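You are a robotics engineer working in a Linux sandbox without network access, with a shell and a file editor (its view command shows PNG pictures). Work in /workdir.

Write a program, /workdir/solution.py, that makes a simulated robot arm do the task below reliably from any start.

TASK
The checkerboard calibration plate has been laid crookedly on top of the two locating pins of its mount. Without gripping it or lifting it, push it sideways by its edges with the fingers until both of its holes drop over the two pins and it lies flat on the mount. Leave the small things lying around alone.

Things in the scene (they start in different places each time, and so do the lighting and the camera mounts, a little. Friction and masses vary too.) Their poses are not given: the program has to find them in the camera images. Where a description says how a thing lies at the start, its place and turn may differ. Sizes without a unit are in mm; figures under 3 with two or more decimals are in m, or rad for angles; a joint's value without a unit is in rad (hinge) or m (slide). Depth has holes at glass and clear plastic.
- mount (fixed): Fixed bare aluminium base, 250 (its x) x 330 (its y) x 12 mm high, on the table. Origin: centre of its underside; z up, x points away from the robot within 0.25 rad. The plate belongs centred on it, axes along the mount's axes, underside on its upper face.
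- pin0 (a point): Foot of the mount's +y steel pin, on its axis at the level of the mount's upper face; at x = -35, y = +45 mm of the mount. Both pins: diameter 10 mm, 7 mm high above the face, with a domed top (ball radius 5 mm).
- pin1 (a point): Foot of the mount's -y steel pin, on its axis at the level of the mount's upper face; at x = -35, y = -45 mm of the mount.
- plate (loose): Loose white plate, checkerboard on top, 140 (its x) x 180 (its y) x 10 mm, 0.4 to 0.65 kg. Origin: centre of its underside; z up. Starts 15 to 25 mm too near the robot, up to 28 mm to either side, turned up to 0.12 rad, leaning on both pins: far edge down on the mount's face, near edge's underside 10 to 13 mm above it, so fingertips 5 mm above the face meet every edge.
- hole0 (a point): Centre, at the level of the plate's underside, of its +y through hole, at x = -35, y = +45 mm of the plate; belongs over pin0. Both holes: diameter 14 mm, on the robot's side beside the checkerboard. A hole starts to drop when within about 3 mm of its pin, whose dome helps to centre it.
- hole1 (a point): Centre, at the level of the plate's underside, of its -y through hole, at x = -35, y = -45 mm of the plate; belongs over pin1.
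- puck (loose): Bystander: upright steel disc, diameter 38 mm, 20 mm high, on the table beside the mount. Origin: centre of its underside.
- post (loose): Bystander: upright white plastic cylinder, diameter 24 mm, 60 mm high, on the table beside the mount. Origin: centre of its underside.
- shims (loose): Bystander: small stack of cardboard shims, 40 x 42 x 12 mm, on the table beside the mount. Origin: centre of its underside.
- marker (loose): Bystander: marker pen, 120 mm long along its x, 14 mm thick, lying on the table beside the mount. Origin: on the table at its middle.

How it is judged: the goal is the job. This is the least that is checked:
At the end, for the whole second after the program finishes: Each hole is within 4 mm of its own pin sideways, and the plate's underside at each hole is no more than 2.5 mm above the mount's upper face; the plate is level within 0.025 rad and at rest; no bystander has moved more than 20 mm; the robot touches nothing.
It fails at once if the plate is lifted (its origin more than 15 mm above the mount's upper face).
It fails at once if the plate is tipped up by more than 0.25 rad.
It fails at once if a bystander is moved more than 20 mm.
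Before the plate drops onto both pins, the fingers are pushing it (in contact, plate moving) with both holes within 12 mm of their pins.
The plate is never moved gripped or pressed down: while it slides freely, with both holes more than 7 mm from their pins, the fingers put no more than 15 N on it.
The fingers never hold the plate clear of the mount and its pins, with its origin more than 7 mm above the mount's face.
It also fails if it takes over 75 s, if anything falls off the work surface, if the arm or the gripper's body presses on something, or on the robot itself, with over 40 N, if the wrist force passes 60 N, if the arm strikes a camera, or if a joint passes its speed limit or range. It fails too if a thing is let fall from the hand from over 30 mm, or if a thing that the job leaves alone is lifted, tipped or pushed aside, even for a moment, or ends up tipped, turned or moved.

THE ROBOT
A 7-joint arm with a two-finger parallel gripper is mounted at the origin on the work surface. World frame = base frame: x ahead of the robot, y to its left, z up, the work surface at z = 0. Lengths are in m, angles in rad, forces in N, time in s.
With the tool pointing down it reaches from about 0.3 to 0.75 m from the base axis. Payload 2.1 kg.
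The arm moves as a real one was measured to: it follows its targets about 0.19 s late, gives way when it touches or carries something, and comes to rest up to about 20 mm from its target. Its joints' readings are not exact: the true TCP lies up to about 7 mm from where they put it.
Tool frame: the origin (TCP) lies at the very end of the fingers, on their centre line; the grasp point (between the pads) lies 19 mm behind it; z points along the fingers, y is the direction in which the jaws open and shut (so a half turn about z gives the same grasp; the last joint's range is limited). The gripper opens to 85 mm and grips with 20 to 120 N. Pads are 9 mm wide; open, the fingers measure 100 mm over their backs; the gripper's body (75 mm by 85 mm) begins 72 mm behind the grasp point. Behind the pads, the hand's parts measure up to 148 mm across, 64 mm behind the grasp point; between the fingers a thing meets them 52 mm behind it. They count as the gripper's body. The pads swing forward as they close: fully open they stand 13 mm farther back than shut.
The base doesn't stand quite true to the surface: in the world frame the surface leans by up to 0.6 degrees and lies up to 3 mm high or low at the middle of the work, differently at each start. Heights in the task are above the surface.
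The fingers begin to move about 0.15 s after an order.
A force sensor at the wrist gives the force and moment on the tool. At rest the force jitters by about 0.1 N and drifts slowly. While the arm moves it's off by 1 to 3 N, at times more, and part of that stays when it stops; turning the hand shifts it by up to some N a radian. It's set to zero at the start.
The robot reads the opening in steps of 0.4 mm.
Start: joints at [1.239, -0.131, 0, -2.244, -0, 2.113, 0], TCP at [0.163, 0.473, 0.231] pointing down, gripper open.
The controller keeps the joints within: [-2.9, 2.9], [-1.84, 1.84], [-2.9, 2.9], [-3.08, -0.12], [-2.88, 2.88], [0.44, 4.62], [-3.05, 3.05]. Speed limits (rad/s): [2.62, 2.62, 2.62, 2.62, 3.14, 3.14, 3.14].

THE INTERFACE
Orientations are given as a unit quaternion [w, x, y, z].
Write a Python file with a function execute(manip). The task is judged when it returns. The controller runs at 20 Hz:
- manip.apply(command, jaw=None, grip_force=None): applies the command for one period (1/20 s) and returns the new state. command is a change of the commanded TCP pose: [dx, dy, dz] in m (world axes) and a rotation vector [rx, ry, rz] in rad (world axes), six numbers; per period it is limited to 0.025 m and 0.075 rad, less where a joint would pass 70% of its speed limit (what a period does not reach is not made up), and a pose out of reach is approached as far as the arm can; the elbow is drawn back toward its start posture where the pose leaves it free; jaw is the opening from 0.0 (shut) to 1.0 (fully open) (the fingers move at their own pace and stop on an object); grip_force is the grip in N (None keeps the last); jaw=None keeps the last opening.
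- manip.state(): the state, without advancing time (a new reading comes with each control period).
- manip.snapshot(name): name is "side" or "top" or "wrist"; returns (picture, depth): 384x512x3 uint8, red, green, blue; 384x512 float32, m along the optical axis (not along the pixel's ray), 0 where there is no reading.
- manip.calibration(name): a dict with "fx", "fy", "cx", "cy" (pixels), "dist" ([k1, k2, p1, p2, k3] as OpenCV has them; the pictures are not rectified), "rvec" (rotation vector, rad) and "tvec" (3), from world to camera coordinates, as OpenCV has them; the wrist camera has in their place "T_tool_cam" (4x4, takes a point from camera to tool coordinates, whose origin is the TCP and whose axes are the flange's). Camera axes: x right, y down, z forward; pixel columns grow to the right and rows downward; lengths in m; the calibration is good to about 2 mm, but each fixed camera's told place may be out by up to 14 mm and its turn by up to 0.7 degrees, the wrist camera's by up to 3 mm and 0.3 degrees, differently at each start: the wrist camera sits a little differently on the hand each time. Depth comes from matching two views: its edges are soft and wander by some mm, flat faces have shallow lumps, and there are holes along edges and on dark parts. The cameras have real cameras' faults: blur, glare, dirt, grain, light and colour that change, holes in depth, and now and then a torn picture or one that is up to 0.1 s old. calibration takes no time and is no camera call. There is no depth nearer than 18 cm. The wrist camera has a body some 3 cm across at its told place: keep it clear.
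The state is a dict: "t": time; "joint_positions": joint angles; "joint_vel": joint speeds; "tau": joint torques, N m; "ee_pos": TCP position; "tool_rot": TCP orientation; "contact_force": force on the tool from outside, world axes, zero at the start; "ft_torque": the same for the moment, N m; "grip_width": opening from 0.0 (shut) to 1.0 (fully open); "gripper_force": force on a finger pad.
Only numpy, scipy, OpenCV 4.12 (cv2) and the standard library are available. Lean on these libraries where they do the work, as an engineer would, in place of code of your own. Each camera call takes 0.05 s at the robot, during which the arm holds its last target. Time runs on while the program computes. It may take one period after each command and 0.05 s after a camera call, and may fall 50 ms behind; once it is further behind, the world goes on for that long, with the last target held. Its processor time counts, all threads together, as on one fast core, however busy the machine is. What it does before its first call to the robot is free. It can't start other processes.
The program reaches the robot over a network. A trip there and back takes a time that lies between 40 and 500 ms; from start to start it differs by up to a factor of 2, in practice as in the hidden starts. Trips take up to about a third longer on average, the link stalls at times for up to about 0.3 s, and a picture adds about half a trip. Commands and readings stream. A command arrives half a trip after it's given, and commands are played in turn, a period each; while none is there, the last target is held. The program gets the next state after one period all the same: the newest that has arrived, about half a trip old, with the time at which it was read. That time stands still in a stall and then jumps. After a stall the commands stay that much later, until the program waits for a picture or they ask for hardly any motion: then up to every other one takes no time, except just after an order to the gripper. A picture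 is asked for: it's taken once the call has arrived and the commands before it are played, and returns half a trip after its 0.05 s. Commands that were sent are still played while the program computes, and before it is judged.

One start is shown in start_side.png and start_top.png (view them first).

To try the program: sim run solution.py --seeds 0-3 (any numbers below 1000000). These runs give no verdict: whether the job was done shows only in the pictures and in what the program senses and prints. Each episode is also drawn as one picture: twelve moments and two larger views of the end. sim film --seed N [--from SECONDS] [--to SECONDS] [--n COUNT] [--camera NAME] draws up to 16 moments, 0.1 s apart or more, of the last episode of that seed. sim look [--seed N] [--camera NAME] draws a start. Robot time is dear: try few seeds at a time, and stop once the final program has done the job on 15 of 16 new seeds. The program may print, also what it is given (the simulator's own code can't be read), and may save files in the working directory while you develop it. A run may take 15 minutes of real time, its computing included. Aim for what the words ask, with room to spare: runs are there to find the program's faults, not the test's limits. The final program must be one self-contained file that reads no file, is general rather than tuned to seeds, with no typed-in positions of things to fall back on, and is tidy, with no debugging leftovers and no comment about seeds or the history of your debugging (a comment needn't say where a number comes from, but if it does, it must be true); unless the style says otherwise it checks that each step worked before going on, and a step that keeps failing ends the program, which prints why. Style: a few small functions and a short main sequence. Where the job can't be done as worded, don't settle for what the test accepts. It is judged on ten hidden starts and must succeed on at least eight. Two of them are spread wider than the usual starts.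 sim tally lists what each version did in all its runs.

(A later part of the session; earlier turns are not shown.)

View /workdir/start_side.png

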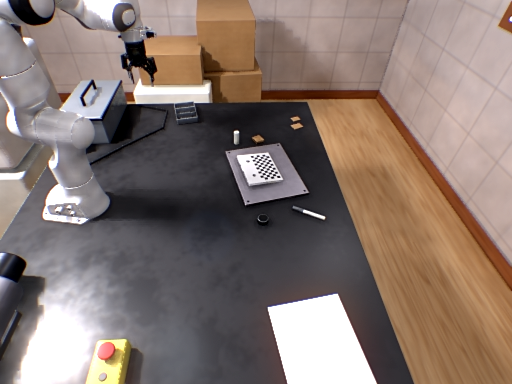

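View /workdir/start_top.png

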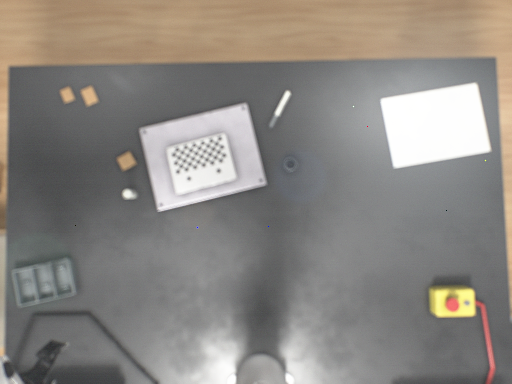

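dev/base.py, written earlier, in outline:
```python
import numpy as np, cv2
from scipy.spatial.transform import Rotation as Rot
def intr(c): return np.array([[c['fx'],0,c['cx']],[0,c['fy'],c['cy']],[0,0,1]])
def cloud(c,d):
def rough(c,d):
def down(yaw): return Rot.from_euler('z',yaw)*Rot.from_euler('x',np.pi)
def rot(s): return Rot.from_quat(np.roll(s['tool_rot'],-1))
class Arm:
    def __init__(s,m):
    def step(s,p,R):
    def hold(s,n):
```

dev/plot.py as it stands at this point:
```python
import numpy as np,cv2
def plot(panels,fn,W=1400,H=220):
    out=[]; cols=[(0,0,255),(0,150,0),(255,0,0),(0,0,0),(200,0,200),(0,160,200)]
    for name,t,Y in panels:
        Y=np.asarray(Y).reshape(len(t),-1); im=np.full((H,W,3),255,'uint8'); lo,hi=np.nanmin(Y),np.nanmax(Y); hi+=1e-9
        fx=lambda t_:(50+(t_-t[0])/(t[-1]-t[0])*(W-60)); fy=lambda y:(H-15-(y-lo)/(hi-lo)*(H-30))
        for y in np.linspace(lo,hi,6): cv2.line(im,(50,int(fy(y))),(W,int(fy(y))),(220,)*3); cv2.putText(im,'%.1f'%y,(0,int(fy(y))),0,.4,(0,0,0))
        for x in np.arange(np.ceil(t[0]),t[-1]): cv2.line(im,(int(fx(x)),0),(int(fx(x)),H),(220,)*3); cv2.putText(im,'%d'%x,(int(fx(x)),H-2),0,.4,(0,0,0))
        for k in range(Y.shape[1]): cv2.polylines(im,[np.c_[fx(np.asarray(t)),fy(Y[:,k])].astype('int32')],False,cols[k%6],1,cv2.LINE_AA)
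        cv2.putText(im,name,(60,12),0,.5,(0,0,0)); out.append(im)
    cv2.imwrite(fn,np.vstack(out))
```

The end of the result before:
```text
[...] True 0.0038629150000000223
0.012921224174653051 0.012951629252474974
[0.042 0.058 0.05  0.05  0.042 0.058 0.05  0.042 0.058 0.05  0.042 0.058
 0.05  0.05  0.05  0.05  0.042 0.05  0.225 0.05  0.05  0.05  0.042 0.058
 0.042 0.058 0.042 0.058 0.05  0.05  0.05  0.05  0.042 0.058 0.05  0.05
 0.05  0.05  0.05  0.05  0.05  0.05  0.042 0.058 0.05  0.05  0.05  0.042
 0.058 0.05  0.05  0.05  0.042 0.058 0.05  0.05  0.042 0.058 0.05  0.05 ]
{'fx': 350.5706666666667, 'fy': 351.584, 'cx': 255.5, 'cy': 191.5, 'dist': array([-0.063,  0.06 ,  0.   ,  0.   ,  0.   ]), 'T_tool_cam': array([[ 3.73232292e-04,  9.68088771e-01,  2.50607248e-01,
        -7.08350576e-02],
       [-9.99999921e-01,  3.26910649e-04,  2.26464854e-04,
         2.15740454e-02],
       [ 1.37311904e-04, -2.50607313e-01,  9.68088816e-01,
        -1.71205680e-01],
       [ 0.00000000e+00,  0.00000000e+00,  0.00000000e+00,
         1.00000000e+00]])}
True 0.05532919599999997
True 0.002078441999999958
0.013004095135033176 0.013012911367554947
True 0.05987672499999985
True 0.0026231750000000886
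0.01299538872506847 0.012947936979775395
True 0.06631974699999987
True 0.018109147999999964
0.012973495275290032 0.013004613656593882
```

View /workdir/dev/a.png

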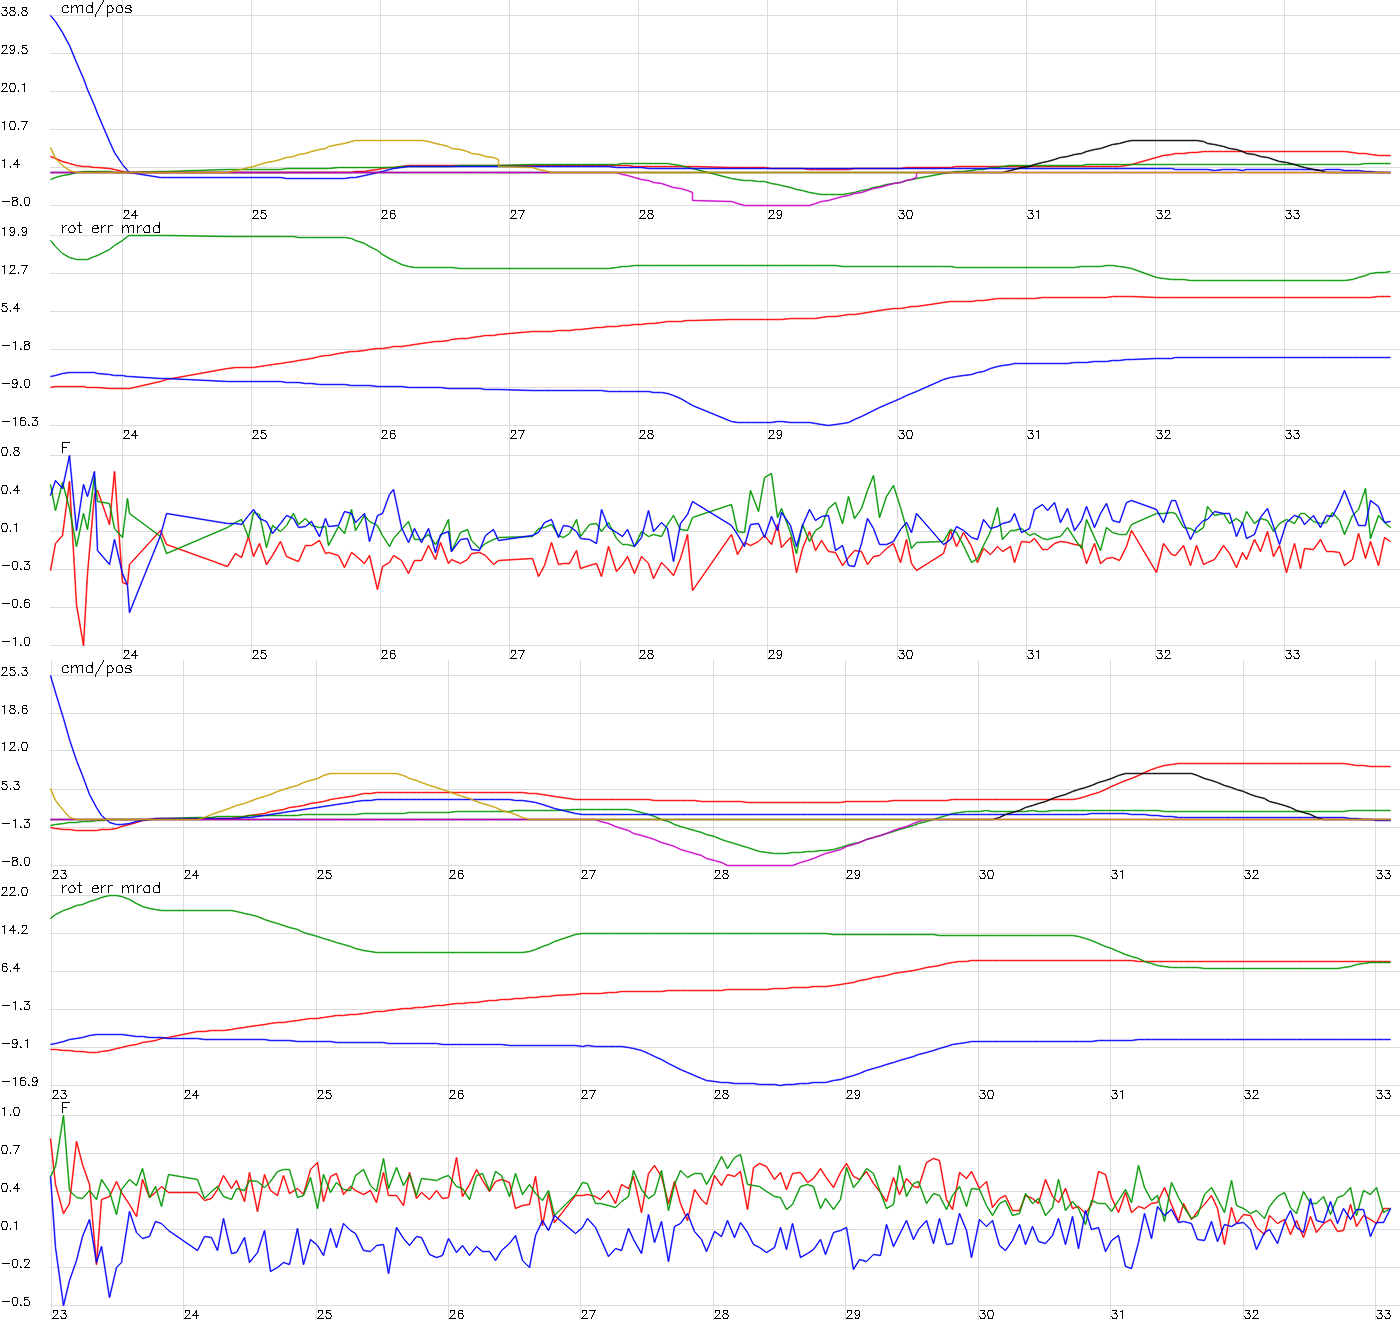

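```bash
cd /workdir; cat > dev/v3.py <<'E'
import sys; sys.path.insert(0,'dev')
from base import *; import pickle
np.set_printoptions(precision=2,suppress=True,linewidth=150)
for n,f in enumerate(['dev/ex1_83072.pkl','dev/ex1_103132.pkl']):
    D=pickle.load(open(f,'rb')); cal=D['cal']['wrist']; K=intr(cal)
    for k in (0,1,2):
        im,d=D['shots'][k][1]; g=im[...,1].copy()
        ok,co=cv2.findChessboardCornersSB(g,(11,5),cv2.CALIB_CB_ACCURACY); co=co.reshape(5,11,2)
        if co[0,0,1]>co[-1,0,1]: co=co[::-1]
        if co[0,0,0]>co[0,-1,0]: co=co[:,::-1]
        obj=np.array([[((i-2)*.013+.025,(j-5)*.013,.01) for j in range(11)] for i in range(5)])
        ok,r,t=cv2.solvePnP(obj.reshape(-1,3),co.reshape(-1,2).astype(float),K,cal['dist'])
        e=cv2.projectPoints(obj.reshape(-1,3),r,t,K,cal['dist'])[0].reshape(-1,2)-co.reshape(-1,2)
        T=np.eye(4);T[:3,:3]=cv2.Rodrigues(r)[0];T[:3,3]=t.ravel()
        s=D['shots'][k][2]; E=np.eye(4);E[:3,:3]=rot(s).as_matrix();E[:3,3]=s['ee_pos']
        Wp=E@cal['T_tool_cam']@T; print(k,e.std(),Wp[:3,3]*1e3,Rot.from_matrix(Wp[:3,:3]).as_euler('xyz')*1e3)
        if k==1:
            X,Y=np.meshgrid(np.arange(-320,321)/4e3,np.arange(-400,401)/4e3,indexing='ij')
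            uv=cv2.projectPoints(np.c_[X.ravel(),Y.ravel(),np.full(X.size,.01)],r,t,K,cal['dist'])[0].reshape(*X.shape,2).astype('float32')
            o=cv2.remap(im[...,::-1].copy(),uv,None,cv2.INTER_CUBIC)
            cv2.rectangle(o,(40,40),(760,600),(0,0,255)); 
            for y in (-180,180): cv2.circle(o,(400+y,320-140),28,(0,0,255))
            cv2.imwrite(f'dev/r{n}.png',o)
cv2.imwrite('dev/a.png',np.hstack([cv2.imread(f'dev/r{n}.png') for n in (0,1)]))
E
python dev/v3.py
```

View /workdir/dev/a.png

```text
0 0.056994228156149795 [560.59  99.43  24.92] [  -3.69   62.24 -172.72]
1 0.06798275421378827 [559.79  99.8   24.5 ] [  -1.63   65.82 -170.72]
2 0.08026530539981172 [559.5  101.14  24.28] [  -3.16   62.66 -169.72]
0 0.05825294300627919 [627.89  75.79  22.12] [-10.12  79.11 217.06]
1 0.06716827436988507 [627.49  75.09  21.79] [-13.48  79.15 217.8 ]
2 0.09465717854342506 [627.03  76.34  21.61] [-11.93  76.63 219.5 ]
```

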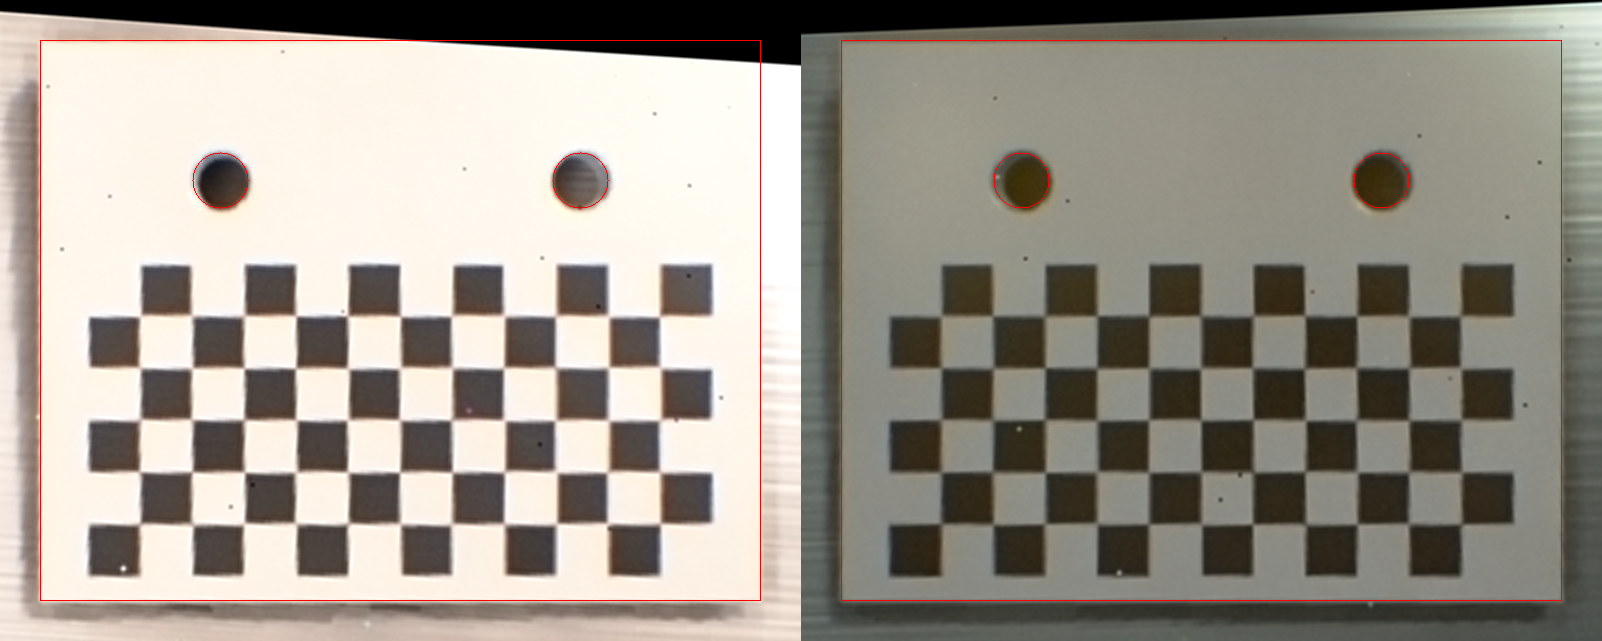

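```bash
cd /workdir; cat > solution.py <<'E'
"""Push the calibration plate by its edges until its holes drop over the mount's pins.

The wrist camera measures the plate against the mount from above. The two open
fingers then push one edge, carrying the plate along a planned path: a side edge
to line the holes up, the near edge to bring them over the pins. Every push is
followed by a new measurement. Poses are 4x4 matrices; units are m, rad, N and s.
"""
from collections import deque

import cv2
import numpy as np
from numpy.linalg import inv, norm
from scipy.ndimage import map_coordinates
from scipy.optimize import least_squares
from scipy.spatial.transform import Rotation

MOUNT_HALF = np.array([0.125, 0.165])
MOUNT_HEIGHT = 0.012
PLATE_HALF = np.array([0.070, 0.090])
PLATE_THICKNESS = 0.010
HOLES = np.array([[-0.035, 0.045, 0.0], [-0.035, -0.045, 0.0]])
SQUARE = 0.013              # the checkerboard has 6 x 12 of these squares
BOARD_X = 0.025             # its centre, along the plate's x
GYRATION = 0.06             # radius over which the plate's friction is spread

FINGER_HALF = 0.0045        # half a finger's width, along the push
TIP_SETBACK = 0.013         # open fingertips stand this far behind the TCP
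PUSH_HEIGHT = 0.0055        # fingertips above the mount's face
HOVER_HEIGHT = 0.042
SURVEY_HEIGHT = 0.385       # wrist camera above the mount's face
STANDOFF = 0.014            # gap to the edge at which the fingers come down
FORCE_LIMIT = 9.0

PERIOD = 0.05
LAG_PERIODS = 7             # from a command to its showing in the readings
SERVO_GAIN = 1.4            # 1/s
LAST_PUSH_TIME = 61.0       # a later push would not end within the time allowed


class Failure(Exception):
    """A step that keeps failing."""


def pose(x=0.0, y=0.0, z=0.0, yaw=0.0):
    T = np.eye(4)
    T[:3, :3] = Rotation.from_euler("z", yaw).as_matrix()
    T[:3, 3] = x, y, z
    return T


def shifted(T, change):
    """T moved by change[:3] and turned on the spot by the rotation vector change[3:]."""
    out = T.copy()
    out[:3, 3] += change[:3]
    out[:3, :3] = Rotation.from_rotvec(change[3:]).as_matrix() @ T[:3, :3]
    return out


def difference(A, B):
    """The change for which shifted(B, change) is A."""
    turn = Rotation.from_matrix(A[:3, :3] @ B[:3, :3].T).as_rotvec()
    return np.r_[A[:3, 3] - B[:3, 3], turn]


def transform(T, points):
    return points @ T[:3, :3].T + T[:3, 3]


def planar(T):
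    return np.array([T[0, 3], T[1, 3], np.arctan2(T[1, 0], T[0, 0])])


POINT_DOWN = np.diag([1.0, -1.0, -1.0, 1.0])


# ---------------------------------------------------------------- seeing

def intrinsics(cal):
    return np.array([[cal["fx"], 0, cal["cx"]], [0, cal["fy"], cal["cy"]], [0, 0, 1.0]])


def project(K, T, points):
    p = transform(T, points) @ K.T
    return p[..., :2] / p[..., 2:]


def sample(image, pixels):
    return map_coordinates(image, [pixels[..., 1], pixels[..., 0]], order=1, cval=np.nan)


def height_map(cal, depth, x_bins, y_bins):
    """Heights above the table, seen by a fixed camera, on a grid of the world."""
    v, u = np.nonzero(depth > 0)
    rays = cv2.undistortPoints(np.c_[u, v][:, None].astype(float), intrinsics(cal),
                               np.asarray(cal["dist"]))[:, 0]
    points = np.c_[rays, np.ones(len(rays))] * depth[v, u, None]
    x, y, z = Rotation.from_rotvec(cal["rvec"]).inv().apply(points - cal["tvec"]).T
    used = (abs(z) < 0.08) & (x > x_bins[0]) & (x < x_bins[-1]) & (y > y_bins[0]) & (y < y_bins[-1])
    x, y, z = x[used], y[used], z[used]
    basis, table = np.c_[x, y, np.ones(len(x))], np.ones(len(x), bool)
    for tolerance in (0.02, 0.01, 0.006, 0.005):
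        height = z - basis @ np.linalg.lstsq(basis[table], z[table], rcond=None)[0]
        table = abs(height) < tolerance
    count = np.histogram2d(x, y, [x_bins, y_bins])[0]
    total = np.histogram2d(x, y, [x_bins, y_bins], weights=np.clip(height, -0.01, 0.04))[0]
    return (total / np.maximum(count, 1)).astype(np.float32)


def spot_mount(manip):
    """Rough world pose of the mount's face, from the fixed cameras' depth."""
    cell, half = 0.005, 44
    x_bins, y_bins = np.arange(0.1, 1.05, cell), np.arange(-0.7, 0.7, cell)
    grid = np.mgrid[-half:half + 1, -half:half + 1, 0:1][..., 0].transpose(1, 2, 0) * cell
    for camera in ("top", "top", "side", "top"):
        heights = height_map(manip.calibration(camera), manip.snapshot(camera)[1], x_bins, y_bins)
        matches = []
        for yaw in np.arange(-0.8, 0.81, 0.04):
            local = abs(transform(pose(yaw=-yaw), grid)[..., :2])
            model = (MOUNT_HEIGHT * (local < MOUNT_HALF).all(-1)
                     + PLATE_THICKNESS * (local < PLATE_HALF).all(-1))
            scores = cv2.matchTemplate(heights, model.astype(np.float32), cv2.TM_CCOEFF_NORMED)
            _, score, _, (j, i) = cv2.minMaxLoc(scores)
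            matches.append((score, x_bins[i + half] + cell / 2, y_bins[j + half] + cell / 2, yaw))
        score, x, y, yaw = max(matches)
        if score > 0.5:
            return pose(x, y, MOUNT_HEIGHT, yaw)
    raise Failure("the fixed cameras do not show the mount")


def mount_shading(x, y):
    """+1 on a band inside the mount's outline, -1 on a band outside it."""
    inset = np.minimum(MOUNT_HALF[0] - abs(x), MOUNT_HALF[1] - abs(y))
    return np.sign(inset) * (abs(inset) < 0.009)


def board_shading(x, y):
    """+1 on the white squares, -1 on the black ones."""
    i, j = (x - BOARD_X) / SQUARE, y / SQUARE
    return np.sign(np.sin(np.pi * i) * np.sin(np.pi * j)) * (abs(i) < 3) * (abs(j) < 6)


def match_pattern(image, K, guess, shading, half_size, reach, turn):
    """Slide and turn the pose `guess` in its own plane until `shading` fits the picture."""
    cell = 0.0015
    half, margin = (np.array(half_size) / cell).astype(int), int(reach / cell)
    x, y = np.meshgrid(*(np.arange(-h, h + 1) * cell for h in half))
    template = shading(x, y).astype(np.float32)
    relief = np.tanh(8 * (image - cv2.GaussianBlur(image, (0, 0), 10)))
    corner = -(half + margin) * cell
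    to_plane = np.array([[cell, 0, corner[0]], [0, cell, corner[1]], [0, 0, 0], [0, 0, 1]])
    matches = []
    for yaw in np.linspace(-turn, turn, 2 * round(turn / 0.025) + 1):
        view = cv2.warpPerspective(relief, K @ (guess @ pose(yaw=yaw))[:3] @ to_plane,
                                   tuple(2 * (half + margin) + 1),
                                   flags=cv2.INTER_LINEAR | cv2.WARP_INVERSE_MAP)
        _, score, _, (i, j) = cv2.minMaxLoc(cv2.matchTemplate(view, template, cv2.TM_CCORR))
        matches.append((score, (i - margin) * cell, (j - margin) * cell, yaw))
    _, dx, dy, yaw = max(matches)
    return guess @ pose(yaw=yaw) @ pose(dx, dy)


def find_mount(image, K, guess):
    """Pose of the mount's face in the camera, fitted to its four edges, or None."""
    T = match_pattern(image, K, guess, mount_shading, MOUNT_HALF + 0.01, 0.05, 0.1)
    normals = np.repeat([[1, 0, 0], [0, 1, 0], [-1, 0, 0], [0, -1, 0]], 50, axis=0)
    tangents = np.cross([0, 0, 1], normals)
    along = np.tile(np.linspace(-0.95, 0.95, 50), 4)[:, None]
    rim = (normals + along * tangents) * np.r_[MOUNT_HALF, 0]
    smooth = cv2.GaussianBlur(np.exp(image), (0, 0), 0.8)
    for reach in (0.009, 0.004, 0.003):
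        offsets = np.arange(-reach, reach, 0.0001)
        profiles = sample(smooth, project(K, T, rim[:, None] + normals[:, None] * offsets[:, None]))
        fall = np.nan_to_num(profiles[:, :-14] - profiles[:, 14:])
        found = np.isfinite(profiles).all(1) & (fall.max(1) > 3)
        edge = project(K, T, rim + normals * offsets[fall.argmax(1) + 7, None])
        rays = np.c_[edge, np.ones(len(edge))] @ inv(K).T

        def misfit(change):
            S = shifted(T, change)
            eye, directions = inv(S)[:3, 3], rays @ S[:3, :3]
            hits = eye - directions * eye[2] / directions[:, 2:]
            return 1000 * ((hits - rim) * normals).sum(1)

        if found.sum() < 60:
            return None
        change = least_squares(lambda c: misfit(c)[found], np.zeros(6), loss="cauchy",
                               f_scale=100 * reach, max_nfev=25).x
        agreeing = found & (abs(misfit(change)) < 0.7)
        T = shifted(T, change)
    return T if agreeing.reshape(4, -1).sum(1).min() >= 15 and agreeing.sum() >= 110 else None


def find_plate(image, K, guess, reach, turn):
    """Pose of the plate in the camera, from the checker corners in view, or None."""
    top = pose(z=PLATE_THICKNESS)
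    T = match_pattern(image, K, guess @ top, board_shading, PLATE_HALF, reach, turn)
    corners = np.mgrid[-2:3, -5:6, 0:1].reshape(3, -1).T * SQUARE + [BOARD_X, 0, 0]
    around = corners[:, None] + 0.3 * SQUARE * np.array([[1, 1, 0], [1, -1, 0], [-1, 1, 0], [-1, -1, 0]])
    white = board_shading(around[..., 0], around[..., 1]) > 0
    smooth = cv2.GaussianBlur(np.exp(image), (0, 0), 0.7)
    for tolerance in (2.0, 0.7):
        shades = sample(smooth, project(K, T, around))
        in_view = np.isfinite(shades).all(1)
        clear = shades[white].reshape(-1, 2).min(1) > 1.1 * shades[~white].reshape(-1, 2).max(1)
        if clear.sum() < 10:
            return None
        window = int(0.35 * SQUARE * K[0, 0] / T[2, 3])
        pixels = cv2.cornerSubPix(smooth, project(K, T, corners[clear]).astype(np.float32),
                                  (window, window), (-1, -1), (cv2.TERM_CRITERIA_COUNT, 12, 0))

        def misfit(change):
            return project(K, shifted(T, change), corners[clear]) - pixels

        change = least_squares(lambda c: misfit(c).ravel(), np.zeros(6), loss="cauchy",
                               f_scale=tolerance / 2, max_nfev=25).x
        agreeing = (norm(misfit(change), axis=1) < tolerance).sum()
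        T = shifted(T, change)
    return T @ inv(top) if agreeing >= max(10, 0.7 * in_view.sum()) else None


# ---------------------------------------------------------------- moving

class Arm:
    """Follows reference poses; an integral term works against the joints' friction."""

    def __init__(self, manip):
        self.manip = manip
        self.state = manip.state()
        self.camera = manip.calibration("wrist")
        self.K = intrinsics(self.camera)
        self.commanded = self.reference = self.tool()
        self.recent = deque([self.reference], maxlen=LAG_PERIODS)
        self.trim = np.zeros(6)

    def tool(self):
        T = pose(*self.state["ee_pos"])
        T[:3, :3] = Rotation.from_quat(np.roll(self.state["tool_rot"], -1)).as_matrix()
        return T

    def step(self, reference, servo=True):
        target, last_time = shifted(reference, self.trim), self.state["t"]
        self.state = self.manip.apply(difference(target, self.commanded), jaw=1.0)
        self.commanded, self.reference = target, reference
        self.recent.append(reference)
        if not servo:
            self.trim *= 0.9
        elif self.state["t"] > last_time:
            self.trim += SERVO_GAIN * PERIOD * difference(self.recent[0], self.tool())

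    def hold(self, seconds, servo=True):
        for _ in range(round(seconds / PERIOD)):
            self.step(self.reference, servo)

    def travel(self, goal, speed=0.35):
        """A quick, smooth move through free space."""
        start, change = self.reference, difference(goal, self.reference)
        periods = int(1.5 * max(norm(change[:3]) / speed, norm(change[3:]) / 1.2, 0.3) / PERIOD)
        for u in np.linspace(0, 1, periods + 1)[1:]:
            self.step(shifted(start, change * u * u * (3 - 2 * u)), servo=False)

    def creep(self, waypoints, speed, unloaded):
        """A slow move that eases into its last pose. False if the wrist force stopped it."""
        poses = [self.reference] + waypoints
        legs = [difference(b, a) for a, b in zip(poses, poses[1:])]
        left = sum(norm(leg[:3]) for leg in legs)
        for start, leg in zip(poses, legs):
            length, done = norm(leg[:3]), 0.0
            while done < length:
                advance = min(min(speed, 0.003 + 3 * left) * PERIOD, length - done + 1e-9)
                done, left = done + advance, left - advance
                self.step(shifted(start, leg * min(done / length, 1.0)))
                if norm(self.state["contact_force"] - unloaded) > FORCE_LIMIT:
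                    return False
        for _ in range(12):
            self.step(self.reference)
            if norm(self.state["contact_force"] - unloaded) > FORCE_LIMIT:
                return False
        return True

    def look(self):
        """The wrist picture (undistorted log brightness) and the camera's world pose."""
        picture = self.manip.snapshot("wrist")[0]
        self.state = self.manip.state()
        green = cv2.undistort(picture[..., 1].astype(np.float32), self.K, np.asarray(self.camera["dist"]))
        return np.log(green + 10), self.tool() @ self.camera["T_tool_cam"]


# ---------------------------------------------------------------- the job

def survey(arm, mount):
    """From above: the mount's face in the world, and the plate on that face."""
    eye_x, eye_y, eye_z = (POINT_DOWN @ arm.camera["T_tool_cam"])[:3, 3]
    for dx, dy in ((0, 0), (0, 0), (-0.02, 0.03), (0.01, -0.03), (-0.03, 0)):
        arm.travel(mount @ pose(dx - 0.055 - eye_x, dy - eye_y, SURVEY_HEIGHT - eye_z) @ POINT_DOWN)
        arm.hold(0.5, servo=False)
        image, eye = arm.look()
        face = find_mount(image, arm.K, inv(eye) @ mount)
        if face is None:
            continue
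        mount = eye @ face
        plate = find_plate(image, arm.K, face @ pose(z=0.003), 0.055, 0.25)
        if plate is not None:
            return mount, inv(face) @ plate
    raise Failure("the wrist camera cannot make out the mount and the plate")


def sight_plate(arm, expected):
    """From beside it: the plate's world pose, which must be near `expected`, or None."""
    for _ in range(3):
        image, eye = arm.look()
        plate = find_plate(image, arm.K, inv(eye) @ expected, 0.009, 0.05)
        if plate is not None:
            return eye @ plate
    return None


def hole_errors(plate):
    return transform(plate, HOLES) - HOLES


def is_seated(plate):
    errors = hole_errors(plate)
    return (norm(errors[:, :2], axis=1).max() < 0.0033 and errors[:, 2].max() < 0.002
            and norm(plate[:2, 2]) < 0.012)


def plan_push(plate):
    """The next push: its direction, the fingers' place along the edge, the plate's path."""
    x, y, yaw = planar(plate)
    errors = hole_errors(plate)
    if min(abs(y), abs(errors[:, 1].mean())) > 0.0015 + 0.08 * abs(x):
        turn = np.clip(-yaw, -abs(y) / 0.13, abs(y) / 0.13)
        return np.array([0, -np.sign(y)]), np.array([-0.006, 0]), [np.array([x, 0, yaw + turn])]
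    sign = -np.sign(max(errors[:, 0], key=abs))
    direction = np.array([sign, 0])
    if abs(yaw) > 0.035 and abs(x) > 0.012:
        run = abs(x) - 0.008
        lever = np.clip(sign * GYRATION ** 2 * yaw / run, -0.028, 0.028)
        return direction, np.array([0, lever]), [np.array([-sign * 0.008, 0, 0])]
    lined_up = np.array([-sign * min(0.005, abs(x) / 2), 0, 0])
    return direction, np.zeros(2), [lined_up, np.array([sign * 0.002, 0, 0])]


def push(arm, mount, plate, direction, place, path):
    """Come down beside an edge, carry the plate along `path`, and withdraw."""
    sideways = direction[1] != 0
    hand_yaw = -direction[1] * np.pi / 2    # on a side push the camera is over the plate
    contact = place - direction * (PLATE_HALF + FINGER_HALF)
    start = planar(plate)

    def hand(at, gap=0.0, height=PUSH_HEIGHT):
        on_plate = pose(*(contact - gap * direction), height - TIP_SETBACK, hand_yaw)
        return mount @ pose(at[0], at[1], 0, at[2]) @ on_plate @ POINT_DOWN

    arm.travel(hand(start, STANDOFF, HOVER_HEIGHT))
    arm.hold(0.5, servo=False)
    if sideways:
        seen = sight_plate(arm, mount @ plate)
        if seen is not None:
            mount = seen @ inv(plate)
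    unloaded = arm.state["contact_force"]
    free = arm.creep([hand(start, STANDOFF)], 0.04, unloaded)
    short = 0.004 if sideways else 0.0
    if free:
        free = arm.creep([hand(start, short)] + [hand(at, short) for at in path], 0.012, unloaded)
    for _ in range(4 if sideways else 0):
        seen = sight_plate(arm, mount @ pose(*(path[-1][:2] - 0.003 * direction), 0, path[-1][2])
                           @ inv(pose(start[0], start[1], 0, start[2])) @ plate) if free else None
        if seen is None:
            break
        left = (path[-1] - planar(inv(mount) @ seen))[:2] @ direction
        if left < 0.0008:
            break
        lag = difference(arm.reference, arm.tool())[:3] @ mount[:3, :2] @ direction
        short -= left - lag
        free = arm.creep([hand(path[-1], short)], 0.012, unloaded)
    back = -0.016 * mount[:3, :2] @ direction
    clear = shifted(arm.reference, np.r_[back, 0, 0, 0.0, 0])
    arm.travel(clear, 0.05)
    arm.travel(shifted(clear, np.r_[0, 0, HOVER_HEIGHT, 0, 0, 0]))


def execute(manip):
    arm = Arm(manip)
    try:
        mount, plate = survey(arm, spot_mount(manip))
        while not is_seated(plate):
            if arm.state["t"] > LAST_PUSH_TIME:
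                raise Failure("the plate is still off its pins and there is no time for another push")
            push(arm, mount, plate, *plan_push(plate))
            mount, plate = survey(arm, mount)
        print("The plate is seated on both pins.")
    except Failure as reason:
        print(f"Stopped: {reason}.")
E
cat > dev/v4.py <<'E'
import sys; sys.path[:0]=['.','dev']
from solution import *; import pickle,time
np.set_printoptions(precision=2,suppress=True,linewidth=150)
def show(T): return np.r_[T[:3,3],Rotation.from_matrix(T[:3,:3]).as_euler('xyz')]*1e3
class M:
    def __init__(s,D): s.D=D; s.k=0
    def calibration(s,n): return s.D['cal'][n]
    def snapshot(s,n): return s.D['top'] if n=='top' else s.D['shots'][s.k][1]
    def state(s): return s.D['shots'][s.k][2]
for f in ['dev/ex1_83072.pkl','dev/ex1_103132.pkl']:
    m=M(pickle.load(open(f,'rb'))); t=time.time(); g=spot_mount(m); print('spot',show(g),time.time()-t); a=Arm(m)
    im,eye=a.look(); t=time.time(); face=find_mount(im,a.K,inv(eye)@g); t1=time.time()
    p=find_plate(im,a.K,face@pose(z=.003),.055,.25); print(t1-t,time.time()-t1)
    mount=eye@face; plate=inv(face)@p; print('mount',show(mount),'plate',show(plate),'far edge z',transform(plate,np.array([[.07,.09,0],[.07,-.09,0]]))[:,2]*1e3, 'pin z',transform(inv(plate),HOLES+[0,0,.007])[:,2]*1e3)
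    for k in (1,2,7,8):
        m.k=k; t=time.time(); s=sight_plate(a,mount@plate); print(k,None if s is None else show(inv(mount)@s)-show(plate),time.time()-t)
    print(plan_push(plate))
E
python dev/v4.py
```

```text
spot [ 567.5   82.5   12.     0.     0.  -240. ] 0.14264321327209473
Traceback (most recent call last):
  File "/workdir/dev/v4.py", line 13, in <module>
    p=find_plate(im,a.K,face@pose(z=.003),.055,.25); print(t1-t,time.time()-t1)
                        ~~~~^~~~~~~~~~~~~
ValueError: matmul: Input operand 0 does not have enough dimensions (has 0, gufunc core with signature (n?,k),(k,m?)->(n?,m?) requires 1)
```

```bash
cd /workdir; sed 's/^        T = shifted(T, change)$/        T = shifted(T, change); print(agreeing.reshape(4,-1).sum(1) if np.ndim(agreeing) else agreeing, (change*1e3).round(1), np.round(misfit(0*change)[::8],1) if np.ndim(agreeing) else "")/' solution.py > dev/sdbg.py; sed 's/from solution/from sdbg/' dev/v4.py > dev/v4d.py; python dev/v4d.py
```

```text
spot [ 567.5   82.5   12.     0.     0.  -240. ] 0.13259100914001465
[47 49  0 50] [  1.3  -0.4  -7.9 -11.4  -3.3 -13.8] [ 0.   0.  -3.3  0.   0.   0.   0.   0.   0.1  0.   0.3 -0.   0.   0.1 -0.  -0.3 -0.3 -0.4 -0.8 -0.   0.  -0.1 -0.2  0.1 -0.2]
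[47 50  0 50] [ 0.   0.   0.1  0.1 -0.6 -0.1] [ 0.1 -0.  -3.3 -0.  -0.   0.   0.  -0.  -0.  -0.3 -0.2  0.  -0.1  0.2  0.1 -0.3 -0.2 -0.5 -0.8 -0.2 -0.1 -0.1 -0.1  0.   0.1]
[47 50  4 50] [-0.1 -0.  -0.1 -0.1  1.1 -0.1] [ 0.   0.  -2.3  0.   0.   0.  -0.  -0.1 -0.1 -0.3 -0.2 -0.   0.   0.1 -0.  -0.4 -0.2 -0.6 -0.8 -0.3 -0.  -0.1 -0.  -0.   0.1]
Traceback (most recent call last):
  File "/workdir/dev/v4d.py", line 13, in <module>
    p=find_plate(im,a.K,face@pose(z=.003),.055,.25); print(t1-t,time.time()-t1)
                        ~~~~^~~~~~~~~~~~~
ValueError: matmul: Input operand 0 does not have enough dimensions (has 0, gufunc core with signature (n?,k),(k,m?)->(n?,m?) requires 1)
```

```bash
cd /workdir; python - <<'E'
s=open('solution.py').read()
s=s.replace("found = np.isfinite(profiles).all(1) & (fall.max(1) > 3)","found = fall.max(1) > 3")
open('solution.py','w').write(s)
E
python dev/v4.py
```

```text
spot [ 567.5   82.5   12.     0.     0.  -240. ] 0.1671154499053955
0.061553955078125 0.06728744506835938
mount [ 572.13   73.03   19.3    -2.77  -10.37 -226.01] plate [-17.84  36.11   5.88  -0.78  73.06  53.85] far edge z [0.7  0.84] pin z [-0.09 -0.52]
1 [-0.88  0.18 -0.28  4.67  3.92  2.15] 0.026468992233276367
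2 [-1.52  1.4  -0.52  2.53  1.65  3.16] 0.01874065399169922
7 [-0.39  4.29  0.94  1.83 -3.85  4.83] 0.027376651763916016
8 [-1.51  5.06  0.34  4.56 -7.76  4.63] 0.030642032623291016
(array([ 0., -1.]), array([-0.01,  0.  ]), [array([-0.02,  0.  ,  0.  ])])
spot [627.5 102.5  12.    0.    0.  240. ] 0.1825404167175293
0.07122421264648438 0.05676984786987305
mount [648.61  85.02  15.3   -6.22  -4.19 239.67] plate [-22.62 -17.11   6.99  -3.02  85.04 -21.67] far edge z [0.78 1.32] pin z [-0.97 -1.08]
1 [-0.51 -0.57 -0.28 -4.8  -1.23  0.58] 0.027080059051513672
2 [-0.71  0.73 -0.34 -2.22  0.03  2.03] 0.02868819236755371
7 [  3.74   6.06   3.35 -27.23  14.14  -1.6 ] 0.024059772491455078
8 None 0.03704476356506348
(array([0., 1.]), array([-0.01,  0.  ]), [array([-0.02,  0.  ,  0.  ])])
```

```bash
cd /workdir; python - <<'E'
s=open('solution.py').read()
s=s.replace("inv(eye) @ expected, 0.009, 0.05","inv(eye) @ expected, 0.012, 0.05").replace("errors[:, 2].max() < 0.002\n","errors[:, 2].max() < 0.0025\n")
s=s.replace("""    for dx, dy in ((0, 0), (0, 0), (-0.02, 0.03), (0.01, -0.03), (-0.03, 0)):
        arm.travel(mount @ pose(dx - 0.055 - eye_x, dy - eye_y, SURVEY_HEIGHT - eye_z) @ POINT_DOWN)""","""    for dx, dy, dz in ((0, 0, 0), (-0.02, 0, 0.02), (-0.02, 0.04, 0.04), (0, -0.04, 0.04), (0, 0, 0)):
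        arm.travel(mount @ pose(dx - 0.055 - eye_x, dy - eye_y, dz + SURVEY_HEIGHT - eye_z) @ POINT_DOWN)""")
open('solution.py','w').write(s)
E
cat > dev/hooks.py <<'E'

import pickle
np.set_printoptions(precision=1,suppress=True,linewidth=170)
LOG=dict(steps=[],shots=[],mounts=[],pushes=[]); CUR={}
def show(T): return np.r_[T[:3,3],Rotation.from_matrix(T[:3,:3]).as_euler('xyz')]*1e3
_step=Arm.step
def step_(s,*a,**k):
    _step(s,*a,**k); LOG['steps'].append((s.reference,s.commanded,s.state)); CUR['arm']=s
Arm.step=step_
_survey=survey
def survey(arm,mount):
    m,p=_survey(arm,mount); LOG['mounts'].append((arm.state['t'],m,p)); print('%.1f survey plate'%arm.state['t'],show(p),'holes',hole_errors(p).ravel()*1e3); return m,p
_sight=sight_plate
def sight_plate(arm,e):
    p=_sight(arm,e)
    if p is None: print('  sight failed')
    else:
        q=inv(arm.tool())@p; edge=max(transform(q,np.array([[-.006,.09,0],[-.006,-.09,0]])),key=lambda v:v[0])
        print('  %.1f sight-exp'%arm.state['t'],show(inv(e)@p),'edge in tool',edge*1e3,'F',arm.state['contact_force'])
    return p
_push=push
def push(arm,mount,plate,d,place,path,*a):
    print('  push',d,place*1e3,[p*1e3 for p in path]); t=arm.state['t']; r=_push(arm,mount,plate,d,place,path,*a); LOG['pushes'].append((t,arm.state['t'],mount,d)); return r
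_creep=Arm.creep
def creep_(s,*a,**k):
    r=_creep(s,*a,**k)
    if not r: print('  %.1f force stop'%s.state['t'],s.state['contact_force'])
    return r
Arm.creep=creep_
for _n in ('find_mount','find_plate'):
    def _w(f,n):
        def g(*a):
            r=f(*a)
            if r is None: print('  miss',n)
            LOG.setdefault('finds',[]).append((n,len(LOG['shots'])-1,a[2:],r))
            return r
        return g
    globals()[_n]=_w(globals()[_n],_n)
class Spy:
    def __init__(s,m): s.m=m
    def __getattr__(s,n): return getattr(s.m,n)
    def snapshot(s,n):
        r=s.m.snapshot(n); LOG['shots'].append((n,r,s.m.state())); return r
_execute=execute
def execute(m):
    LOG['cal']={n:m.calibration(n) for n in ('top','side','wrist')}
    try: _execute(Spy(m))
    finally:
        n='%05d'%(abs(LOG['cal']['top']['tvec'][0]*1e7)%1e5); print('log',n); pickle.dump(LOG,open('/workdir/dev/log_%s.pkl'%n,'wb'))
E
cat > dev/go.sh <<'E'
cd /workdir; cat solution.py dev/hooks.py > dev/logged.py; sim run dev/logged.py --seeds $1
E
cat > dev/pl.py <<'E'
import sys; sys.path[:0]=['.','dev']
from solution import *; import pickle; from plot import plot
L=pickle.load(open('dev/log_%s.pkl'%sys.argv[1],'rb')); P=[]
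def tool(s):
    T=pose(*s['ee_pos']); T[:3,:3]=Rotation.from_quat(np.roll(s['tool_rot'],-1)).as_matrix(); return T
for t0,t1,M,d in [L['pushes'][int(i)] for i in sys.argv[2:]] or L['pushes']:
    S=[s for s in L['steps'] if t0<s[2]['t']<t1 and (inv(M)@s[0])[2,3]<.0]
    t=np.array([s[2]['t'] for s in S]); ref=np.array([(inv(M)@s[0])[:3,3] for s in S]); p=np.array([(inv(M)@tool(s[2]))[:3,3] for s in S])
    o=ref[len(ref)//2]*[1,1,0]+[0,0,-.013]
    P+=[('pos rgb=xyz, ref k,m,y %s'%d,t,np.c_[p-o,ref-o]*1e3),('rot err',t,np.array([difference(tool(s[2]),s[0])[3:] for s in S])*1e3),('F',t,np.array([s[2]['contact_force']-S[0][2]['contact_force'] for s in S])@M[:3,:3])]
plot(P,'dev/a.png',H=230)
E
bash dev/go.sh 0-1
```

```text
seed 0: stopped at 15.55 s: the program stopped with an error, or used up its computing time (15.55 s, 0.21 s of it while the program computed)
  peaks (forces smoothed over 0.04 s; joint_speed as a share of its limit): {'wrist_N': 1.37, 'joint_speed': 0.33}
  printed:
    Traceback (most recent call last):
      File "/workdir/dev/logged.py", line 441, in execute
        try: _execute(Spy(m))
             ~~~~~~~~^^^^^^^^
      File "/workdir/dev/logged.py", line 390, in execute
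        push(arm, mount, plate, *plan_push(plate))
        ~~~~^^^^^^^^^^^^^^^^^^^^^^^^^^^^^^^^^^^^^^
      File "/workdir/dev/logged.py", line 417, in push
        print('  push',d,place*1e3,[p*1e3 for p in path]); t=arm.state['t']; r=_push(arm,mount,plate,d,place,path,*a); LOG['pushes'].append((t,arm.state['t'],mount,d)); return r
                                                                               ~~~~~^^^^^^^^^^^^^^^^^^^^^^^^^^^^^^^^^
      File "/workdir/dev/logged.py", line 378, in push
        clear = shifted(arm.reference, np.r_[back, 0, 0, 0.0, 0])
      File "/workdir/dev/logged.py", line 55, in shifted
        out[:3, :3] = Rotation.from_rotvec(change[3:]).as_matrix() @ T[:3, :3]
                      ~~~~~~~~~~~~~~~~~~~~^^^^^^^^^^^^
      File "scipy/spatial/transform/_rotation.pyx", line 1280, in scipy.spatial.transform._rotation.Rotation.from_rotvec
    ValueError: Expected `rot_vec` to have shape (3,) or (N, 3), got (4,)
    3.4 survey plate [-17.9  36.3   5.9  -3.9  74.5  53.1] holes [-20.2  34.4   8.3 -15.4  34.5   8.6]
      push [ 0. -1.] [-6.  0.] [array([-17.9,   0. ,   0. ])]
      6.2 sight-exp [-1.2  5.3  0.2  6.4 -5.3  5.4] edge in tool [-11.7   4.9  20.5] F [-0.2  0.2  0.1]
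      13.1 sight-exp [-1.7 12.7 -0.4 -1.3  0.3 20.3] edge in tool [  7.8  -3.1 -12.7] F [ 0.4  1.2 -0.2]
      15.5 sight-exp [-0.8 -3.1 -0.5 -0.  -0.3 22.8] edge in tool [  7.8  -3.1 -12.9] F [0.8 1.1 0.1]
    log 15921
seed 1: stopped at 14.50 s: the program stopped with an error, or used up its computing time (14.5 s, 0.21 s of it while the program computed)
  peaks (forces smoothed over 0.04 s; joint_speed as a share of its limit): {'wrist_N': 1.7, 'joint_speed': 0.3}
  printed:
    Traceback (most recent call last):
      File "/workdir/dev/logged.py", line 441, in execute
        try: _execute(Spy(m))
             ~~~~~~~~^^^^^^^^
      File "/workdir/dev/logged.py", line 390, in execute
        push(arm, mount, plate, *plan_push(plate))
        ~~~~^^^^^^^^^^^^^^^^^^^^^^^^^^^^^^^^^^^^^^
      File "/workdir/dev/logged.py", line 417, in push
        print('  push',d,place*1e3,[p*1e3 for p in path]); t=arm.state['t']; r=_push(arm,mount,plate,d,place,path,*a); LOG['pushes'].append((t,arm.state['t'],mount,d)); return r
                                                                               ~~~~~^^^^^^^^^^^^^^^^^^^^^^^^^^^^^^^^^
      File "/workdir/dev/logged.py", line 378, in push
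        clear = shifted(arm.reference, np.r_[back, 0, 0, 0.0, 0])
      File "/workdir/dev/logged.py", line 55, in shifted
        out[:3, :3] = Rotation.from_rotvec(change[3:]).as_matrix() @ T[:3, :3]
                      ~~~~~~~~~~~~~~~~~~~~^^^^^^^^^^^^
      File "scipy/spatial/transform/_rotation.pyx", line 1280, in scipy.spatial.transform._rotation.Rotation.from_rotvec
    ValueError: Expected `rot_vec` to have shape (3,) or (N, 3), got (4,)
    3.4 survey plate [-22.6 -17.1   7.6   5.   89.7 -23. ] holes [-21.4 -16.3  10.9 -23.5 -16.2  10.5]
      push [0. 1.] [-6.  0.] [array([-22.6,   0. ,   0. ])]
      6.1 sight-exp [-7.8  2.2 -3.7 -5.8  3.1  1.6] edge in tool [-19.5   3.8  19.8] F [-1.5  1.3  0. ]
      11.4 sight-exp [  0.8 -13.5   0.6   0.5  -2.7 -22.6] edge in tool [  6.6   1.3 -15.8] F [-0.8  0.5 -0.3]
      13.7 sight-exp [  0.7   2.1   0.7   1.4  -5.2 -22.2] edge in tool [  6.7   1.2 -15.6] F [-0.5 -0.2 -0.1]
      14.5 sight-exp [  0.7   2.8   0.7   1.9  -5.1 -21.4] edge in tool [  6.7   1.2 -15.6] F [-0.7 -0.1 -0.2]
    log 77748
seed 0 drawn, picture: /workdir/pics/film_5_0.png
seed 1 drawn, picture: /workdir/pics/film_5_1.png
2 run
```

```bash
cd /workdir; cat > dev/v5.py <<'E'
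import sys,pickle,numpy as np,cv2
o=[]
for n in sys.argv[1:]:
    L=pickle.load(open('dev/log_%s.pkl'%n,'rb')); o+=[s[1][0][...,::-1] for s in L['shots'] if s[0]=='wrist'][:int(12/len(sys.argv[1:]))]
while len(o)%3: o.append(o[0]*0)
cv2.imwrite('dev/a.png',np.vstack([np.hstack(o[k:k+3]) for k in range(0,len(o),3)]))
E
python dev/v5.py 15921 77748; sim film --seed 1 --from 7 --to 14 --n 6
```

View /workdir/dev/a.png

View /workdir/pics/film_5_1.png

```text
picture: /workdir/pics/part_0_1.png
```

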